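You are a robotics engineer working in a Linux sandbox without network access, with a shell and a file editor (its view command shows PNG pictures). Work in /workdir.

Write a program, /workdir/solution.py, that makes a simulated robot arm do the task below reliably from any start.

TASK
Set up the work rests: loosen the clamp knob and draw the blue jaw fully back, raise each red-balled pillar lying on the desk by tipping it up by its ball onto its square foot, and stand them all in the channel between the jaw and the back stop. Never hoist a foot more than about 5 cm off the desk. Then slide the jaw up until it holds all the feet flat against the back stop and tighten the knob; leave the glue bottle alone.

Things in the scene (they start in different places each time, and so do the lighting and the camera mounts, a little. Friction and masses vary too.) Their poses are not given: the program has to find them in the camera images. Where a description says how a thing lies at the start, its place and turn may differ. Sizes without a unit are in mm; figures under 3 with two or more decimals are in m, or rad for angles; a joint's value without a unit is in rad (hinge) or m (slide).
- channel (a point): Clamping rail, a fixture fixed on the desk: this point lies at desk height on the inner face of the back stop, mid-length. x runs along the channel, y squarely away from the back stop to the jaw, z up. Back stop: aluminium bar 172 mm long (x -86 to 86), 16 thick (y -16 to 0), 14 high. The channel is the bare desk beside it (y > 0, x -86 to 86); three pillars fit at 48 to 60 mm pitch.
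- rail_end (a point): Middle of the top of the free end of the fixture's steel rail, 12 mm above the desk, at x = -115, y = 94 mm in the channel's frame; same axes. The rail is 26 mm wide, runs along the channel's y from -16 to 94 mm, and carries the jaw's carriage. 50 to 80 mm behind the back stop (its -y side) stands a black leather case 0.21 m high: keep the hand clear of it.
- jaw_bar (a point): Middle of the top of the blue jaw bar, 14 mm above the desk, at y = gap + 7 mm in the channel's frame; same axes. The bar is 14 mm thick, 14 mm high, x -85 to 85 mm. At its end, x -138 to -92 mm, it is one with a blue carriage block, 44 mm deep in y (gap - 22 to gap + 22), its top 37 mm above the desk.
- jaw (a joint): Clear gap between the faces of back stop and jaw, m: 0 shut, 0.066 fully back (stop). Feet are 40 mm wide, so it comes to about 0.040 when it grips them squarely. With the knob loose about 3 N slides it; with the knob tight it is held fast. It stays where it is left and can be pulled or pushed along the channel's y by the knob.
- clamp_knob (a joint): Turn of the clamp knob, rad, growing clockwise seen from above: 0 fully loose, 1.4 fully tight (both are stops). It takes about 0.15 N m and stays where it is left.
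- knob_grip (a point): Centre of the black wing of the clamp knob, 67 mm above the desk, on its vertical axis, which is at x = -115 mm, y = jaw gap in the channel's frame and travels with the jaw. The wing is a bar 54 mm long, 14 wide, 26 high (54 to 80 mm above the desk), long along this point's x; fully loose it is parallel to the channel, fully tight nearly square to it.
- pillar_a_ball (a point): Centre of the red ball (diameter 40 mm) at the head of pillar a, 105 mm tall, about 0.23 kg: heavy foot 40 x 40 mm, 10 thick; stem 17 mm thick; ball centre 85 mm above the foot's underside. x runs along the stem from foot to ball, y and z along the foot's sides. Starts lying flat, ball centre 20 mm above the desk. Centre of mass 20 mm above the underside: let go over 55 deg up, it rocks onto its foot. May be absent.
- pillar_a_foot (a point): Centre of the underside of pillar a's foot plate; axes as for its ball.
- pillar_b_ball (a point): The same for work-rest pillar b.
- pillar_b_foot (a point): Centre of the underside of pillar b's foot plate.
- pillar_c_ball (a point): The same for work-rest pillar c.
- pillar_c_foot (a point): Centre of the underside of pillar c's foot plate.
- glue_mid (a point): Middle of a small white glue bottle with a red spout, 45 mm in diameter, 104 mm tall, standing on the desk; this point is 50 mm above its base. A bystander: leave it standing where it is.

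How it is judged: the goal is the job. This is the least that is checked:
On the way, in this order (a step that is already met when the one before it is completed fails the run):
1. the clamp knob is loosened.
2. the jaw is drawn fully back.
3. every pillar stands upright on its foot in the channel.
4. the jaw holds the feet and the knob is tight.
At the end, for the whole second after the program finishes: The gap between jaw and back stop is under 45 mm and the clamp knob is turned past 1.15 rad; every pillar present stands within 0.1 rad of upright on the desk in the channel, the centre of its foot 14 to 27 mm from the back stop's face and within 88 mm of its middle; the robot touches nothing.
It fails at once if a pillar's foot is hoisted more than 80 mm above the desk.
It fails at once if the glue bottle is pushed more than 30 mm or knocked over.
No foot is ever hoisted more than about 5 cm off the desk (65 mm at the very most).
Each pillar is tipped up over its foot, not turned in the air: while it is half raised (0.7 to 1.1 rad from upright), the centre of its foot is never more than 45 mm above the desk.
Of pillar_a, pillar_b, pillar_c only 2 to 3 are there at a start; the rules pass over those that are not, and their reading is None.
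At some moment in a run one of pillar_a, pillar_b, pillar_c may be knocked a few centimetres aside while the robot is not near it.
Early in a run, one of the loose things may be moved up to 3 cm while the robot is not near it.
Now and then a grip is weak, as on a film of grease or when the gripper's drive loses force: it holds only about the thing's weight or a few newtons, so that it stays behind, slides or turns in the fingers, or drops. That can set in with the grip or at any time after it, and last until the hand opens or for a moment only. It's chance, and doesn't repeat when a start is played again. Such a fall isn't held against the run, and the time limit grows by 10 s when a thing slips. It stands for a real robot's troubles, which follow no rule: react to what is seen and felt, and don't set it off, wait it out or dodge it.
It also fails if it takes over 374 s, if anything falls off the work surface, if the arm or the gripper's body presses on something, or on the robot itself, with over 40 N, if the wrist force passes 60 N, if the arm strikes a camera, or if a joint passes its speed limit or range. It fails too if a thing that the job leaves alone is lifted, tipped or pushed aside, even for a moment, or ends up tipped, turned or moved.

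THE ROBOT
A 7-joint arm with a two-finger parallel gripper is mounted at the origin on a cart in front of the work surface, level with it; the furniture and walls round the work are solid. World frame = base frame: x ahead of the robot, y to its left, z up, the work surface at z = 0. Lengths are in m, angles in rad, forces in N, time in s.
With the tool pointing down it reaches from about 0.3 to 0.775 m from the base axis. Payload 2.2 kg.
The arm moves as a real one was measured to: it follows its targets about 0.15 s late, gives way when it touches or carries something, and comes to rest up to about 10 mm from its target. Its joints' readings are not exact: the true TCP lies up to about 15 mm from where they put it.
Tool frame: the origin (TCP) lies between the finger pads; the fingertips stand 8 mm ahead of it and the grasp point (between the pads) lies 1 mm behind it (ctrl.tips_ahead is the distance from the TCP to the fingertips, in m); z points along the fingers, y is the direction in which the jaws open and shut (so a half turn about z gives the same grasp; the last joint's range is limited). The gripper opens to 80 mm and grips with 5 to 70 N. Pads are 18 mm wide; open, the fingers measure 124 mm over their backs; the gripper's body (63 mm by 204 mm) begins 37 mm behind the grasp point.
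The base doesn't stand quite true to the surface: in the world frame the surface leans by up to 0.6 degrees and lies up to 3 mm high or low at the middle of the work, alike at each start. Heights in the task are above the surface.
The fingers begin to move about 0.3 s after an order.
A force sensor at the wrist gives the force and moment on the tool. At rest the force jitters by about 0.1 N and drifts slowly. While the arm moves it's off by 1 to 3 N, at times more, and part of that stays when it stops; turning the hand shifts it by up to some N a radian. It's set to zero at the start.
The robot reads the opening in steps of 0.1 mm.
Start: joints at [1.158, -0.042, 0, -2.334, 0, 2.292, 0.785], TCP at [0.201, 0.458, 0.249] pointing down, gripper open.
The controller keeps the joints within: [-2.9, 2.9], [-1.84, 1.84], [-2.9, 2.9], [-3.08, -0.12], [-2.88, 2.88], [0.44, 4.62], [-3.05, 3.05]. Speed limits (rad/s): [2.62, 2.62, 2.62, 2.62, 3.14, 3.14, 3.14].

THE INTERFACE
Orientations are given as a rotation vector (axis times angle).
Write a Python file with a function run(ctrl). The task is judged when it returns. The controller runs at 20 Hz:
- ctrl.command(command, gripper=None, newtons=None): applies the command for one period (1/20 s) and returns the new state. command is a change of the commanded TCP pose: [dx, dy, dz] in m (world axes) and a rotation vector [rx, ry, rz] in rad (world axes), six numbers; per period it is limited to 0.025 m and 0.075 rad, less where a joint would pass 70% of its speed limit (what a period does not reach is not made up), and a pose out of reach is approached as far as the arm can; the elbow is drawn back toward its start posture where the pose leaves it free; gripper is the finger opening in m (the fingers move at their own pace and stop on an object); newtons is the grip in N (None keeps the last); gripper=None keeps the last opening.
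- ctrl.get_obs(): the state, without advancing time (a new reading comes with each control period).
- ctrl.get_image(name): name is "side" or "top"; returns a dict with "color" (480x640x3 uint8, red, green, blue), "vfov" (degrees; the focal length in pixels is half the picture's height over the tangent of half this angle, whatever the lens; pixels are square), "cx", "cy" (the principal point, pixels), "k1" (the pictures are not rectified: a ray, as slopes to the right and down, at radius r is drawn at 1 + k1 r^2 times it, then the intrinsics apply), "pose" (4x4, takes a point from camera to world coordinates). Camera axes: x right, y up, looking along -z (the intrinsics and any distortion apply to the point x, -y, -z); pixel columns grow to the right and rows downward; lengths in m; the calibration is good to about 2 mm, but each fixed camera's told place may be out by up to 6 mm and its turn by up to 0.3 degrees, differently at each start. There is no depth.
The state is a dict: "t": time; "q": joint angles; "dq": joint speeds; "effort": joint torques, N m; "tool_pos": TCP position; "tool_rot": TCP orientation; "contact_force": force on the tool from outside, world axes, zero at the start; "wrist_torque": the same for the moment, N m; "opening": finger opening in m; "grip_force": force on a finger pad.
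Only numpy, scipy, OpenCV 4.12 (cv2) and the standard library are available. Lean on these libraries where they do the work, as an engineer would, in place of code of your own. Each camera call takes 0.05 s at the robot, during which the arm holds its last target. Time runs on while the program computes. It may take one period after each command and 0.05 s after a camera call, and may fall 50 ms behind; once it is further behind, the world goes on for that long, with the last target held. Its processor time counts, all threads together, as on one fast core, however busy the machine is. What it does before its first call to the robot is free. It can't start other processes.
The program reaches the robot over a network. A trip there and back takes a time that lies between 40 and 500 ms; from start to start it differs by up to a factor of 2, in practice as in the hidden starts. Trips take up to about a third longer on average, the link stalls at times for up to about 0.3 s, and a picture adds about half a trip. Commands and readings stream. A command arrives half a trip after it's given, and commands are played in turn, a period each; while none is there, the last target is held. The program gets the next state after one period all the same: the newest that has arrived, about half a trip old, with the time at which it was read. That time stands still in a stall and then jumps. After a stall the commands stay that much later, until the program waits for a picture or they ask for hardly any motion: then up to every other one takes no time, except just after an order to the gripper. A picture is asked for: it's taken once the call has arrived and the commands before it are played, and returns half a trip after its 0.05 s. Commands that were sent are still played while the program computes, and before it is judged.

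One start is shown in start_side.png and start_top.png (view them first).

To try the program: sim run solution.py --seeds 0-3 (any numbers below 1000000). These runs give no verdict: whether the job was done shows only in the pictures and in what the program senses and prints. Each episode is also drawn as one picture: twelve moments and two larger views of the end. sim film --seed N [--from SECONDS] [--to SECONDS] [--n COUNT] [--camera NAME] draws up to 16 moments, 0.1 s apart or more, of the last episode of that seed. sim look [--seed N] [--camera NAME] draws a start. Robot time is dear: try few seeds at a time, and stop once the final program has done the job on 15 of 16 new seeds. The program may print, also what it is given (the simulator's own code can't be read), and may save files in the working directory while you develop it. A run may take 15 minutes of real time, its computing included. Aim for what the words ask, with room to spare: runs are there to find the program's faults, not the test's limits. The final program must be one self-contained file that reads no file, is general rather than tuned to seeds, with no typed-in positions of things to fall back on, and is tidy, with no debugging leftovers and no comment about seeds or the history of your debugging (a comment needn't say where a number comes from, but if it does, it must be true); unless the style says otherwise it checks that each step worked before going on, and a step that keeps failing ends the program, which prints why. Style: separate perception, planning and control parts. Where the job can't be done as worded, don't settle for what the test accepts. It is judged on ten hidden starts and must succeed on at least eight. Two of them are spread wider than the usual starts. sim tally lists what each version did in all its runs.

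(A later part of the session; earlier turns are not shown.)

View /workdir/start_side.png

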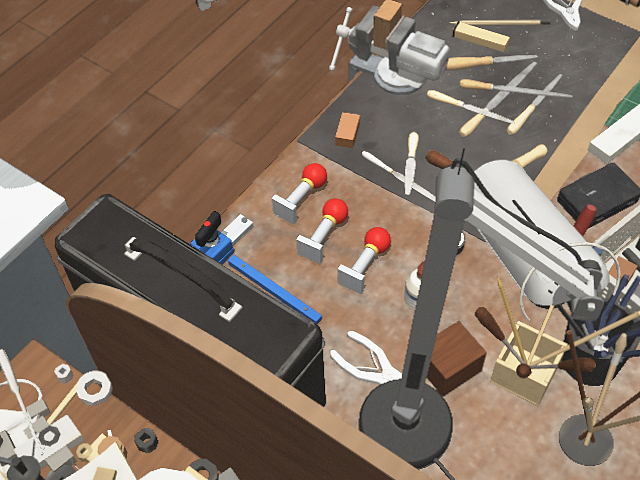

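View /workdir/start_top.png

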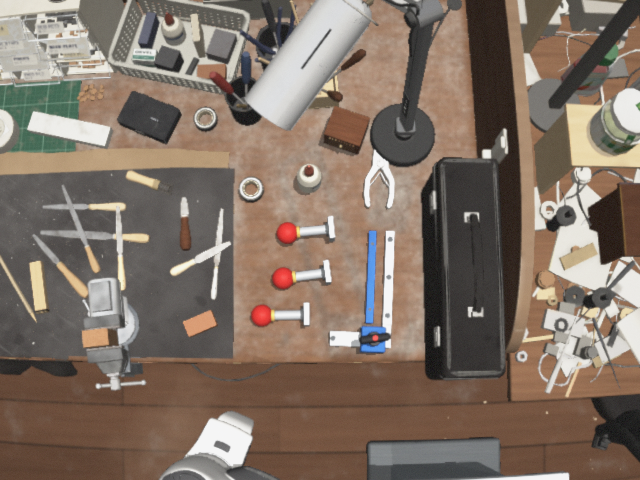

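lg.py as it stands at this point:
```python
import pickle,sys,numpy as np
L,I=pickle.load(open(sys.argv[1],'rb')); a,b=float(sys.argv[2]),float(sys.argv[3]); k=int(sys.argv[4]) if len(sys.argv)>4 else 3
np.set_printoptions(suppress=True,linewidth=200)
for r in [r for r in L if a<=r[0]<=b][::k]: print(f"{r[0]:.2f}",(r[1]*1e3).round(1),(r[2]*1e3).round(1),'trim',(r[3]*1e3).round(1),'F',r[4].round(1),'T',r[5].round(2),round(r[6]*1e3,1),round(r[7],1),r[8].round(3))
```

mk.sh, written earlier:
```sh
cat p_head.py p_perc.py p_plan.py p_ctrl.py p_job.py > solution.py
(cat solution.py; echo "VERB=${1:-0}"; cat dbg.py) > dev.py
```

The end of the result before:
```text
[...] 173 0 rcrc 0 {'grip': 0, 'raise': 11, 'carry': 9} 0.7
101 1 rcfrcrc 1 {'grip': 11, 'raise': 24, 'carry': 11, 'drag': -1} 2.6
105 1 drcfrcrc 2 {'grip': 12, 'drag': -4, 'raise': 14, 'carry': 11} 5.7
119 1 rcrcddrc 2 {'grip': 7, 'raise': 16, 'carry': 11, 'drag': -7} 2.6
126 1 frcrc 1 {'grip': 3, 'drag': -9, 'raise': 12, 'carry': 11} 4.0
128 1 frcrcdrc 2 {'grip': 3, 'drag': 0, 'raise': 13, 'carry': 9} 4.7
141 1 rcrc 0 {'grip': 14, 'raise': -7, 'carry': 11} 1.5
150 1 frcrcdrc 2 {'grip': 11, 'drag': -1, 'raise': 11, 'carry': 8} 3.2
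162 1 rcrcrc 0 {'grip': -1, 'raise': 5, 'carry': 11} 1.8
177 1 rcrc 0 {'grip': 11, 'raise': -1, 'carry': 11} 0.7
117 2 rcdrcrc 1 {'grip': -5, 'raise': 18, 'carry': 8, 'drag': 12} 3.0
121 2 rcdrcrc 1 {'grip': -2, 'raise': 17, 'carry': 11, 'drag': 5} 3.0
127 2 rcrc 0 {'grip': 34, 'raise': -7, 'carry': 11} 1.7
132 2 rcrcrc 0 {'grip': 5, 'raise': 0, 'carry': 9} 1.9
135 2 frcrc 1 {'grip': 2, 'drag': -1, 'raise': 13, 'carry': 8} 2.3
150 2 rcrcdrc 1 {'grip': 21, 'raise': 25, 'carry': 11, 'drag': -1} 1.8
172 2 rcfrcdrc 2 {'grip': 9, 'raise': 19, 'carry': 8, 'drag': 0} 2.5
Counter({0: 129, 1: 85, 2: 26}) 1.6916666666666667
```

```bash
cd /workdir && sh mk.sh 0 && sim run dev.py --seeds 9,203,204,206; sim tally | tail -1
```

```text
seed 9: ran (187.92 s, 4.38 s of it while the program computed)
  peaks (forces smoothed over 0.04 s; joint_speed as a share of its limit): {'wrist_N': 21.96, 'joint_speed': 0.38}
  printed:
      look gap 23.0 knob 1.37 [-11.0, 184.0, 20.0] az 1.73 el 0.00 | [-95.0, 223.0, 20.0] az 1.77 el 0.00 | bottle [197.0, 109.0]
      0.0 s: secure
       offset [0.0, 0.0, 8.9]
      look gap 22.9 knob 1.37 [-12.0, 184.0, 20.0] az 1.73 el 0.00 | [-75.0, 221.0, 20.0] az 1.73 el 0.00 | bottle [197.0, 109.0]
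     15.6 s: feel
       offset [-1.9, -0.5, 8.9]
       offset [-1.9, -0.5, 6.2]
       offset [-1.4, -2.3, 6.2]
      look gap 22.9 knob 1.37 [-11.0, 184.0, 20.0] az 1.73 el 0.00 | [-75.0, 221.0, 20.0] az 1.73 el 0.00 | bottle [197.0, 109.0]
     40.3 s: loosen
      look gap -0.2 knob 0.01 [-11.0, 184.0, 20.0] az 1.73 el 0.00 | [-122.0, 271.0, 20.0] az 1.46 el 0.00 | bottle [197.0, 109.0]
     56.8 s: draw
      look gap 65.8 knob 0.01 [-11.0, 184.0, 20.0] az 1.73 el 0.00 | [-122.0, 271.0, 20.0] az 1.46 el 0.00 | bottle [197.0, 109.0]
      plan raise [-122.0, 271.0, 20.0] -> [-60.0, 130.0, 85.0] n 4 yaw -0.12 -0.12 lean 0.6 ball cpu 0.4
     73.9 s: raise
      look gap 65.8 knob 0.01 [-56.0, 130.0, 85.0] az -0.15 el 1.57 | [-11.0, 184.0, 20.0] az 1.72 el 0.00 | bottle [197.0, 109.0]
      plan carry [-56.0, 130.0, 85.0] -> [64.0, 30.0, 110.0] n 4 yaw -0.15 0.0 lean 0.2 ball cpu 0.1
     92.4 s: carry
      look gap 65.8 knob 0.01 [62.0, 29.0, 85.0] az -0.03 el 1.57 | [-11.0, 184.0, 20.0] az 1.73 el 0.00 | bottle [197.0, 109.0]
      plan raise [-11.0, 184.0, 20.0] -> [0.0, 130.0, 85.0] n 4 yaw 0.16 0.16 lean 0.6 ball cpu 0.2
    111.4 s: raise
      look gap 65.9 knob 0.01 [62.0, 29.0, 85.0] az -0.03 el 1.57 | [2.0, 130.0, 85.0] az 0.16 el 1.57 | bottle [197.0, 109.0]
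      plan carry [2.0, 130.0, 85.0] -> [6.0, 33.0, 110.0] n 3 yaw 0.76 0.6 lean 0.45 ball cpu 0.0
    128.3 s: carry
      look gap 65.8 knob 0.01 [62.0, 29.0, 85.0] az -0.03 el 1.57 | [5.0, 33.0, 85.0] az -0.01 el 1.57 | bottle [197.0, 109.0]
    148.9 s: close
      look gap 40.1 knob 0.00 [5.0, 20.0, 85.0] az -0.00 el 1.57 | [62.0, 20.0, 85.0] az -0.00 el 1.57 | bottle [197.0, 109.0]
    164.1 s: tighten
      look gap 40.1 knob 1.38 [5.0, 20.0, 85.0] az -0.00 el 1.57 | [62.0, 20.0, 85.0] az 0.00 el 1.57 | bottle [197.0, 109.0]
    Done: gap 40.1 mm, knob 1.38 rad, feet at (5, 20), (62, 20) mm.
    /workdir/data/r_316163131.pkl
seed 203: ran (202.78 s, 5.29 s of it while the program computed)
  peaks (forces smoothed over 0.04 s; joint_speed as a share of its limit): {'wrist_N': 23.19, 'joint_speed': 0.35}
  printed:
      look gap 13.0 knob 1.41 [-113.0, 209.0, 20.0] az 1.56 el 0.00 | [-31.0, 190.0, 20.0] az 1.93 el 0.00 | bottle [145.0, 190.0]
      0.0 s: secure
       offset [0.0, 0.0, 8.5]
      look gap 13.2 knob 1.41 [-31.0, 190.0, 20.0] az 1.92 el 0.00 | [-140.0, 217.0, 20.0] az 1.45 el 0.00 | bottle [145.0, 190.0]
     18.7 s: secure
       offset [0.0, 0.0, 7.8]
      look gap 13.2 knob 1.41 [-86.0, 260.0, 20.0] az 1.49 el 0.00 | [-31.0, 190.0, 20.0] az 1.93 el 0.00 | bottle [145.0, 190.0]
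     36.3 s: feel
       offset [5.7, 0.5, 7.8]
       offset [5.7, 0.5, 6.1]
       offset [6.5, -8.1, 6.1]
      look gap 13.1 knob 1.41 [-31.0, 190.0, 20.0] az 1.92 el 0.00 | [-86.0, 259.0, 20.0] az 1.49 el 0.00 | bottle [145.0, 190.0]
     59.4 s: loosen
      look gap -0.3 knob -0.03 [-32.0, 190.0, 20.0] az 1.92 el 0.00 | [-86.0, 259.0, 20.0] az 1.49 el 0.00 | bottle [145.0, 190.0]
     75.5 s: draw
      look gap 65.9 knob 0.04 [-86.0, 259.0, 20.0] az 1.51 el 0.00 | [-31.0, 190.0, 20.0] az 1.92 el 0.00 | bottle [145.0, 190.0]
      plan raise [-86.0, 259.0, 20.0] -> [-75.0, 130.0, 85.0] n 4 yaw -0.06 -0.06 lean 0.6 ball cpu 0.7
     90.5 s: raise
      look gap 65.8 knob 0.04 [-75.0, 131.0, 85.0] az -0.08 el 1.57 | [-31.0, 190.0, 20.0] az 1.91 el 0.00 | bottle [145.0, 190.0]
      plan carry [-75.0, 131.0, 85.0] -> [64.0, 30.0, 110.0] n 5 yaw -0.08 0.0 lean 0.2 ball cpu 0.3
    107.8 s: carry
      look gap 65.9 knob 0.04 [62.0, 30.0, 85.0] az -0.05 el 1.57 | [-31.0, 190.0, 20.0] az 1.92 el 0.00 | bottle [145.0, 190.0]
      plan raise [-31.0, 190.0, 20.0] -> [-0.0, 130.0, 85.0] n 4 yaw 0.35 0.35 lean 0.6 ball cpu 0.2
    127.9 s: raise
      look gap 65.8 knob 0.04 [62.0, 30.0, 85.0] az -0.05 el 1.57 | [1.0, 109.0, 85.0] az -0.10 el 1.57 | bottle [145.0, 190.0]
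      plan carry [1.0, 109.0, 85.0] -> [6.0, 33.0, 110.0] n 3 yaw 0.64 0.74 lean 0.65 ball cpu 0.1
    145.3 s: carry
      look gap 65.8 knob 0.04 [62.0, 30.0, 85.0] az -0.06 el 1.57 | [6.0, 32.0, 85.0] az -0.01 el 1.57 | bottle [145.0, 190.0]
    164.7 s: close
      look gap 39.8 knob 0.01 [6.0, 20.0, 85.0] az 0.02 el 1.57 | [62.0, 20.0, 85.0] az -0.04 el 1.57 | bottle [145.0, 190.0]
    179.0 s: tighten
      look gap 39.8 knob 1.38 [6.0, 20.0, 85.0] az 0.01 el 1.57 | [62.0, 20.0, 85.0] az -0.04 el 1.57 | bottle [145.0, 190.0]
    Done: gap 39.8 mm, knob 1.38 rad, feet at (6, 20), (62, 20) mm.
    /workdir/data/r_321912889.pkl
seed 204: ran (253.54 s, 8.89 s of it while the program computed)
  peaks (forces smoothed over 0.04 s; joint_speed as a share of its limit): {'wrist_N': 21.5, 'joint_speed': 0.38}
  printed:
      look gap 6.0 knob 1.31 [76.0, 191.0, 20.0] az 1.67 el 0.00 | [-36.0, 154.0, 20.0] az 1.75 el 0.00 | [-103.0, 220.0, 20.0] az 1.46 el 0.00 | bottle [185.0, 168.0]
      0.0 s: secure
       offset [0.0, 0.0, 8.6]
      look gap 6.0 knob 1.31 [76.0, 191.0, 20.0] az 1.68 el 0.00 | [-36.0, 154.0, 20.0] az 1.75 el 0.00 | [-78.0, 260.0, 20.0] az 1.46 el 0.00 | bottle [185.0, 169.0]
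     19.6 s: feel
       offset [1.4, 0.3, 8.6]
       offset [1.4, 0.3, 6.2]
       offset [0.9, 3.0, 6.2]
      look gap 6.1 knob 1.31 [136.0, 149.0, 20.0] az 1.68 el 0.00 | [-36.0, 154.0, 20.0] az 1.75 el 0.00 | [-78.0, 260.0, 20.0] az 1.46 el 0.00 | bottle [185.0, 169.0]
     43.8 s: loosen
      look gap -0.1 knob 0.01 [136.0, 149.0, 20.0] az 1.69 el 0.00 | [-36.0, 154.0, 20.0] az 1.75 el 0.00 | [-77.0, 260.0, 20.0] az 1.45 el 0.00 | bottle [185.0, 169.0]
     59.2 s: draw
      look gap 66.1 knob 0.02 [136.0, 149.0, 20.0] az 1.69 el 0.00 | [-23.0, 165.0, 20.0] az 1.59 el 0.00 | [-77.0, 260.0, 20.0] az 1.45 el 0.00 | bottle [185.0, 169.0]
      plan raise [-77.0, 260.0, 20.0] -> [-75.0, 175.0, 85.0] n 4 yaw -0.12 -0.12 lean 0.3 ball cpu 0.7
     74.1 s: raise
      look gap 66.0 knob 0.01 [-75.0, 176.0, 85.0] az -0.10 el 1.57 | [136.0, 149.0, 20.0] az 1.69 el 0.00 | [-22.0, 165.0, 20.0] az 1.59 el 0.00 | bottle [185.0, 168.0]
      plan carry [-75.0, 176.0, 85.0] -> [64.0, 30.0, 110.0] n 5 yaw 0.25 0.35 lean 0.2 ball cpu 0.3
     92.6 s: carry
      look gap 66.0 knob 0.01 [62.0, 31.0, 85.0] az -0.01 el 1.57 | [136.0, 149.0, 20.0] az 1.68 el 0.00 | [-23.0, 165.0, 20.0] az 1.59 el 0.00 | bottle [185.0, 169.0]
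      plan raise [-23.0, 165.0, 20.0] -> [-30.0, 130.0, 85.0] n 4 yaw 0.02 0.02 lean 0.6 ball cpu 0.3
    118.3 s: raise
      look gap 66.0 knob 0.02 [62.0, 31.0, 85.0] az -0.01 el 1.57 | [-30.0, 129.0, 85.0] az -0.00 el 1.57 | [136.0, 149.0, 20.0] az 1.68 el 0.00 | bottle [185.0, 169.0]
      plan carry [-30.0, 129.0, 85.0] -> [6.0, 33.0, 110.0] n 3 yaw 0.74 0.74 lean 0.65 ball cpu 0.1
    136.3 s: carry
      look gap 66.1 knob 0.02 [62.0, 31.0, 85.0] az -0.00 el 1.57 | [5.0, 33.0, 85.0] az -0.00 el 1.57 | [136.0, 149.0, 20.0] az 1.69 el 0.00 | bottle [185.0, 168.0]
      plan drag [136.0, 149.0, 20.0] -> [16.0, 207.0, 27.0] n 2 yaw -0.53 -0.53 lean -0.6 ball cpu 0.4
    157.0 s: drag
      look gap 66.0 knob 0.02 [62.0, 31.0, 85.0] az -0.00 el 1.57 | [5.0, 33.0, 85.0] az -0.01 el 1.57 | [16.0, 206.0, 20.0] az 1.69 el 0.00 | bottle [185.0, 168.0]
      plan raise [16.0, 206.0, 20.0] -> [30.0, 130.0, 85.0] n 4 yaw 0.12 0.12 lean 0.3 ball cpu 0.2
    176.6 s: raise
      look gap 66.1 knob 0.02 [29.0, 130.0, 85.0] az 0.11 el 1.57 | [62.0, 31.0, 85.0] az -0.01 el 1.57 | [5.0, 33.0, 85.0] az -0.00 el 1.57 | bottle [185.0, 169.0]
      plan carry [29.0, 130.0, 85.0] -> [-52.0, 36.0, 110.0] n 3 yaw 0.85 0.74 lean 0.65 ball cpu 0.0
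    194.8 s: carry
      look gap 66.1 knob 0.02 [-52.0, 35.0, 85.0] az -0.01 el 1.57 | [62.0, 31.0, 85.0] az 0.00 el 1.57 | [5.0, 33.0, 85.0] az -0.01 el 1.57 | bottle [185.0, 168.0]
    215.3 s: close
      look gap 40.0 knob 0.01 [5.0, 20.0, 85.0] az -0.01 el 1.57 | [-52.0, 20.0, 85.0] az 0.01 el 1.57 | [62.0, 20.0, 85.0] az -0.03 el 1.57 | bottle [185.0, 168.0]
    229.9 s: tighten
      look gap 39.9 knob 1.39 [5.0, 20.0, 85.0] az -0.01 el 1.57 | [-52.0, 20.0, 85.0] az -0.01 el 1.57 | [62.0, 20.0, 85.0] az -0.02 el 1.57 | bottle [185.0, 169.0]
    Done: gap 39.9 mm, knob 1.39 rad, feet at (5, 20), (-52, 20), (62, 20) mm.
    /workdir/data/r_346020543.pkl
seed 206: ran (80.58 s, 2.24 s of it while the program computed)
  peaks (forces smoothed over 0.04 s; joint_speed as a share of its limit): {'wrist_N': 21.87, 'joint_speed': 0.32}
  printed:
      look gap 27.0 knob 1.29 [-45.0, 185.0, 20.0] az 1.57 el 0.00 | [37.0, 157.0, 20.0] az 1.83 el 0.00 | [-99.0, 211.0, 20.0] az 1.16 el 0.00 | bottle [164.0, 100.0]
      0.0 s: secure
       offset [0.0, 0.0, 8.4]
      look gap 27.0 knob 1.30 [-43.0, 185.0, 20.0] az 1.55 el 0.00 | [37.0, 157.0, 20.0] az 1.82 el 0.00 | [-70.0, 253.0, 20.0] az 1.19 el 0.00 | bottle [164.0, 100.0]
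     19.1 s: feel
       offset [7.4, 1.7, 8.4]
       offset [7.4, 1.7, 6.5]
       offset [7.4, 1.7, 6.5]
      look gap 26.9 knob 1.29 [-43.0, 185.0, 20.0] az 1.55 el 0.00 | [37.0, 157.0, 20.0] az 1.83 el 0.00 | [-70.0, 253.0, 20.0] az 1.19 el 0.00 | bottle [164.0, 100.0]
     42.8 s: loosen
      look gap -0.4 knob -0.00 [-43.0, 185.0, 20.0] az 1.56 el 0.00 | [37.0, 157.0, 20.0] az 1.83 el 0.00 | [-70.0, 253.0, 20.0] az 1.19 el 0.00 | bottle [164.0, 100.0]
     57.6 s: draw
     72.2 s: look
     73.8 s: look
     75.4 s: look
     77.0 s: look
    Stopped: the step 'look' keeps failing: only 2 of 3 pillars are in view.
    /workdir/data/r_247195252.pkl
seed 9 drawn, picture: /workdir/pics/film_40_9.png
seed 203 drawn, picture: /workdir/pics/film_40_203.png
seed 204 drawn, picture: /workdir/pics/film_40_204.png
seed 206 drawn, picture: /workdir/pics/film_40_206.png
4 run
The program as it stands hasn't run.
```

```bash
cd /workdir && sim film --seed 206 --from 70.6 --to 72.2 --n 16 --camera side; sim tally | tail -3; python3 lg.py data/r_247195252.pkl 8 19 5
```

```text
picture: /workdir/pics/part_16_206.png
version 13, dev.py: 1 runs, on seeds 204; peak wrist force 22 N, highest fall 8 mm, largest shift of a thing to be left alone 0 mm
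version 14, dev.py: 4 runs, on seeds 9,203-204,206; peak wrist force 23 N, highest fall 636 mm, largest shift of a thing to be left alone 0 mm
The program as it stands hasn't run.
8.04 [429.5 355.1  26. ] [431.8 356.8  24.1] trim [-0.5 -0.8  2.2] F [ 0.2 -0.3  0.2] T [-0.02  0.   -0.  ] 58.0 0.0 [ 0.003 -0.003  0.009]
8.31 [429.5 355.1  26. ] [431.5 356.5  23.9] trim [-1.4 -1.4  3. ] F [ 0.  -0.2  0. ] T [-0.01  0.01 -0.01] 58.0 0.0 [ 0.003 -0.002  0.009]
8.53 [429.5 355.1  23.8] [431.1 356.2  23.6] trim [-1.9 -1.8  3.3] F [ 0.2  0.  -0.1] T [-0.01  0.01  0.01] 58.0 0.0 [ 0.002 -0.002  0.008]
8.81 [429.5 355.1  20. ] [430.4 355.8  23.5] trim [-2.3 -2.1  3.3] F [0.2 0.3 0.3] T [0.01 0.   0.  ] 58.0 0.0 [ 0.001 -0.001  0.005]
9.05 [429.5 355.1  16.3] [428.7 354.4  22.2] trim [-2.4 -2.1  3.3] F [0.3 0.1 0.7] T [ 0.01  0.   -0.  ] 58.0 0.0 [-0.001  0.002  0.003]
9.30 [429.5 355.1  12.5] [427.2 353.1  21. ] trim [-2.  -1.8  3.3] F [ 0.4 -0.1 -0. ] T [ 0.01 -0.01  0.  ] 58.0 0.0 [-0.004  0.005  0.001]
9.56 [429.5 355.1   8.8] [426.1 352.2  20. ] trim [-1.3 -1.3  3.3] F [0.6 0.4 0.1] T [ 0.02 -0.02 -0.  ] 58.0 0.0 [-0.006  0.008  0.   ]
9.80 [429.5 355.1   5. ] [425.  351.3  17. ] trim [-0.4 -0.4  3.3] F [ 0.6  0.3 -0.1] T [ 0.01 -0.01 -0.01] 58.0 0.0 [-0.008  0.01   0.   ]
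10.06 [429.5 355.1   4.3] [425.  351.4  16.4] trim [-0.1 -0.3  3.3] F [-2.  -1.2  5.3] T [-0.42  0.32 -0.1 ] 58.0 2.6 [-0.008  0.009 -0.003]
10.29 [426.2 352.3  10.6] [425.  351.4   8. ] trim [0. 0. 0.] F [-2.6 -1.7  6.7] T [-0.53  0.38 -0.12] 58.0 3.2 [-0.    -0.    -0.001]
10.55 [429.5 355.1  18. ] [425.3 351.7   8.3] trim [0. 0. 0.] F [ 0.  -0.1 -0.6] T [-0.03  0.02 -0.01] 58.0 0.0 [ 0.001 -0.001 -0.001]
10.80 [429.5 355.1  18. ] [430.8 356.9  13.7] trim [0. 0. 0.] F [ 0.4 -0.1  0.3] T [ 0.01 -0.01 -0.  ] 58.0 0.0 [ 0.011 -0.012  0.001]
10.97 [429.5 355.1  18. ] [431.  356.9  13.9] trim [-0.2 -0.3  0.7] F [0.3 0.  0.1] T [-0.03  0.02  0.  ] 58.0 0.0 [ 0.011 -0.012  0.001]
11.30 [429.5 355.1  18. ] [431.  356.9  13.9] trim [-0.5 -0.6  1.3] F [0.3 0.1 0. ] T [ 0.01  0.   -0.  ] 58.0 0.0 [ 0.011 -0.012  0.001]
11.56 [429.5 355.1  18. ] [430.9 356.7  13.8] trim [-1.1 -1.3  3. ] F [ 0.2  0.4 -0.1] T [ 0.    0.01 -0.  ] 58.0 0.0 [ 0.011 -0.011  0.002]
11.81 [429.5 355.1  18. ] [430.3 356.1  15. ] trim [-1.6 -1.8  4.5] F [0.4 0.2 0.1] T [-0.01 -0.    0.  ] 58.0 0.0 [ 0.007 -0.007  0.002]
12.05 [429.5 355.1  18. ] [429.8 355.6  16.9] trim [-1.7 -2.   5.1] F [-0.3  0.2 -0.7] T [ 0.01 -0.01 -0.01] 58.0 0.0 [ 0.004 -0.003  0.002]
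12.31 [429.5 355.1  18. ] [429.5 355.2  18. ] trim [-1.7 -2.   5.1] F [-0.2  0.5 -0. ] T [ 0.01 -0.01  0.  ] 58.0 0.0 [0.001 0.    0.002]
12.55 [429.5 355.1  18. ] [429.4 355.1  18. ] trim [-1.7 -2.   5.1] F [-0.1  0.4 -0.3] T [ 0.   -0.01 -0.02] 49.5 0.0 [0.001 0.001 0.002]
12.80 [429.5 355.1  18. ] [429.5 355.   18. ] trim [-1.7 -2.   5.1] F [ 0.7  0.2 -0.5] T [-0.03 -0.18  0.01] 24.8 0.5 [0.001 0.001 0.003]
13.05 [429.5 355.1  18. ] [429.6 354.7  18. ] trim [-1.7 -2.   5.1] F [ 0.4  0.4 -0.6] T [ 0.   -0.07 -0.  ] 16.5 24.6 [0.    0.001 0.002]
13.31 [431.4 357.   18. ] [429.6 354.7  18. ] trim [-1.7 -2.   5.1] F [ 0.3  0.3 -0.5] T [-0.01 -0.06  0.  ] 16.5 24.6 [-0.008  0.01  -0.001]
13.55 [438.1 363.7  18. ] [429.7 355.   18.1] trim [-1.7 -2.   5.1] F [ 0.1  0.3 -2.6] T [-0.01 -0.   -0.  ] 16.5 24.6 [-0.007  0.01   0.   ]
13.81 [447.5 373.1  18. ] [433.6 360.2  22. ] trim [-1.7 -2.   5.1] F [-0.1  0.3 -3. ] T [ 0.02 -0.01  0.01] 16.5 24.6 [-0.     0.003  0.002]
14.06 [457.3 382.9  18. ] [441.7 368.4  25. ] trim [-1.7 -2.   5.1] F [ 0.   0.3 -3.1] T [ 0.01 -0.01 -0.01] 16.5 24.6 [0.002 0.001 0.004]
14.29 [465.3 390.9  18. ] [450.9 377.5  23.9] trim [-1.7 -2.   5.1] F [-0.3  0.3 -2.9] T [ 0.03 -0.02 -0.  ] 16.5 24.6 [0.003 0.002 0.004]
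14.55 [469.4 395.   18. ] [459.6 386.   23.4] trim [-1.7 -2.   5.1] F [ 0.2  0.5 -3.2] T [ 0.02 -0.04 -0.  ] 16.5 24.6 [0.003 0.003 0.004]
14.79 [469.5 395.1  18. ] [464.5 390.7  22.9] trim [-1.7 -2.   5.1] F [ 0.  -0.  -3.1] T [ 0.02 -0.06  0.01] 16.5 24.6 [0.003 0.004 0.004]
15.05 [469.5 395.1  18. ] [465.4 391.5  22.1] trim [-1.7 -2.   5.1] F [-0.1  0.1 -3.1] T [ 0.03 -0.05  0.  ] 16.5 24.6 [0.002 0.005 0.004]
15.31 [469.5 395.1  18. ] [465.5 391.5  22.2] trim [-0.1 -0.6  5.1] F [-0.2  0.3 -3.3] T [ 0.01 -0.04  0.01] 16.5 24.6 [0.002 0.005 0.004]
15.55 [469.5 395.1  18. ] [466.6 392.4  22.7] trim [1.4 0.7 5.1] F [ 0.1 -0.1 -3.2] T [ 0.03 -0.03  0.  ] 16.5 24.6 [0.002 0.004 0.003]
15.79 [467.6 393.3  22.7] [468.1 393.7  22.6] trim [0. 0. 0.] F [-0.2  0.4 -3.1] T [ 0.03 -0.02  0.01] 16.5 24.6 [-0. -0. -0.]
16.05 [467.6 393.3  22.7] [467.6 393.4  21.4] trim [0. 0. 0.] F [ 0.   0.5 -3.5] T [ 0.02 -0.03 -0.  ] 16.5 24.6 [-0.002  0.001 -0.001]
16.30 [467.6 393.3  22.7] [466.7 392.8  20.6] trim [0. 0. 0.] F [-0.1  0.2 -3.1] T [ 0.02 -0.03 -0.  ] 16.5 24.6 [-0.003  0.003 -0.001]
16.56 [467.6 393.3  22.7] [466.7 392.8  20.7] trim [0. 0. 0.] F [-0.1  0.2 -0.2] T [-0.  0.  0.] 27.8 0.0 [-0.003  0.003 -0.001]
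16.81 [467.6 393.3  35. ] [466.7 392.9  20.7] trim [0. 0. 0.] F [-0.4  0.5 -0.3] T [ 0.    0.03 -0.  ] 30.0 0.1 [-0.003  0.003 -0.001]
17.06 [467.6 393.3  72.1] [468.7 394.7  25.4] trim [0. 0. 0.] F [-0.4 -0.4 -1.3] T [-0.04  0.06 -0.  ] 30.0 0.1 [ 0.002 -0.003 -0.001]
17.31 [467.6 393.3 111.6] [475.1 400.6  60.9] trim [0. 0. 0.] F [-0.3  0.7  0. ] T [-0.02 -0.    0.  ] 30.0 0.0 [ 0.016 -0.017 -0.001]
17.56 [467.6 393.3 130. ] [474.9 400.7 105.4] trim [0. 0. 0.] F [-0.1  0.2 -0.1] T [-0.02  0.02  0.  ] 30.0 0.0 [ 0.017 -0.014 -0.001]
17.81 [446.5 398.3 139.4] [472.3 398.7 128.2] trim [0. 0. 0.] F [0.4 0.2 1.1] T [-0.04  0.   -0.01] 30.0 0.0 [ 0.016 -0.01  -0.004]
18.06 [394.2 410.9 162.6] [458.1 403.2 129.5] trim [0. 0. 0.] F [ 0.7 -0.2 -0.4] T [-0.08 -0.1  -0.01] 30.0 0.0 [ 0.017  0.002 -0.004]
18.28 [327.  426.9 192.4] [415.1 420.2 148.8] trim [0. 0. 0.] F [ 3.2  0.7 -1.7] T [-0.03 -0.08 -0.01] 30.0 0.0 [ 0.021  0.01  -0.004]
18.56 [261.5 442.6 221.4] [338.3 439.4 184.2] trim [0. 0. 0.] F [ 0.1 -0.9 -1.3] T [-0.01 -0.02 -0.01] 30.0 0.0 [0.019 0.014 0.001]
18.79 [214.1 454.  242.5] [273.5 452.4 213.1] trim [0. 0. 0.] F [-0.5  1.1  1.6] T [-0.01  0.02  0.01] 30.0 0.0 [0.016 0.012 0.006]
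```

View /workdir/pics/part_16_206.png

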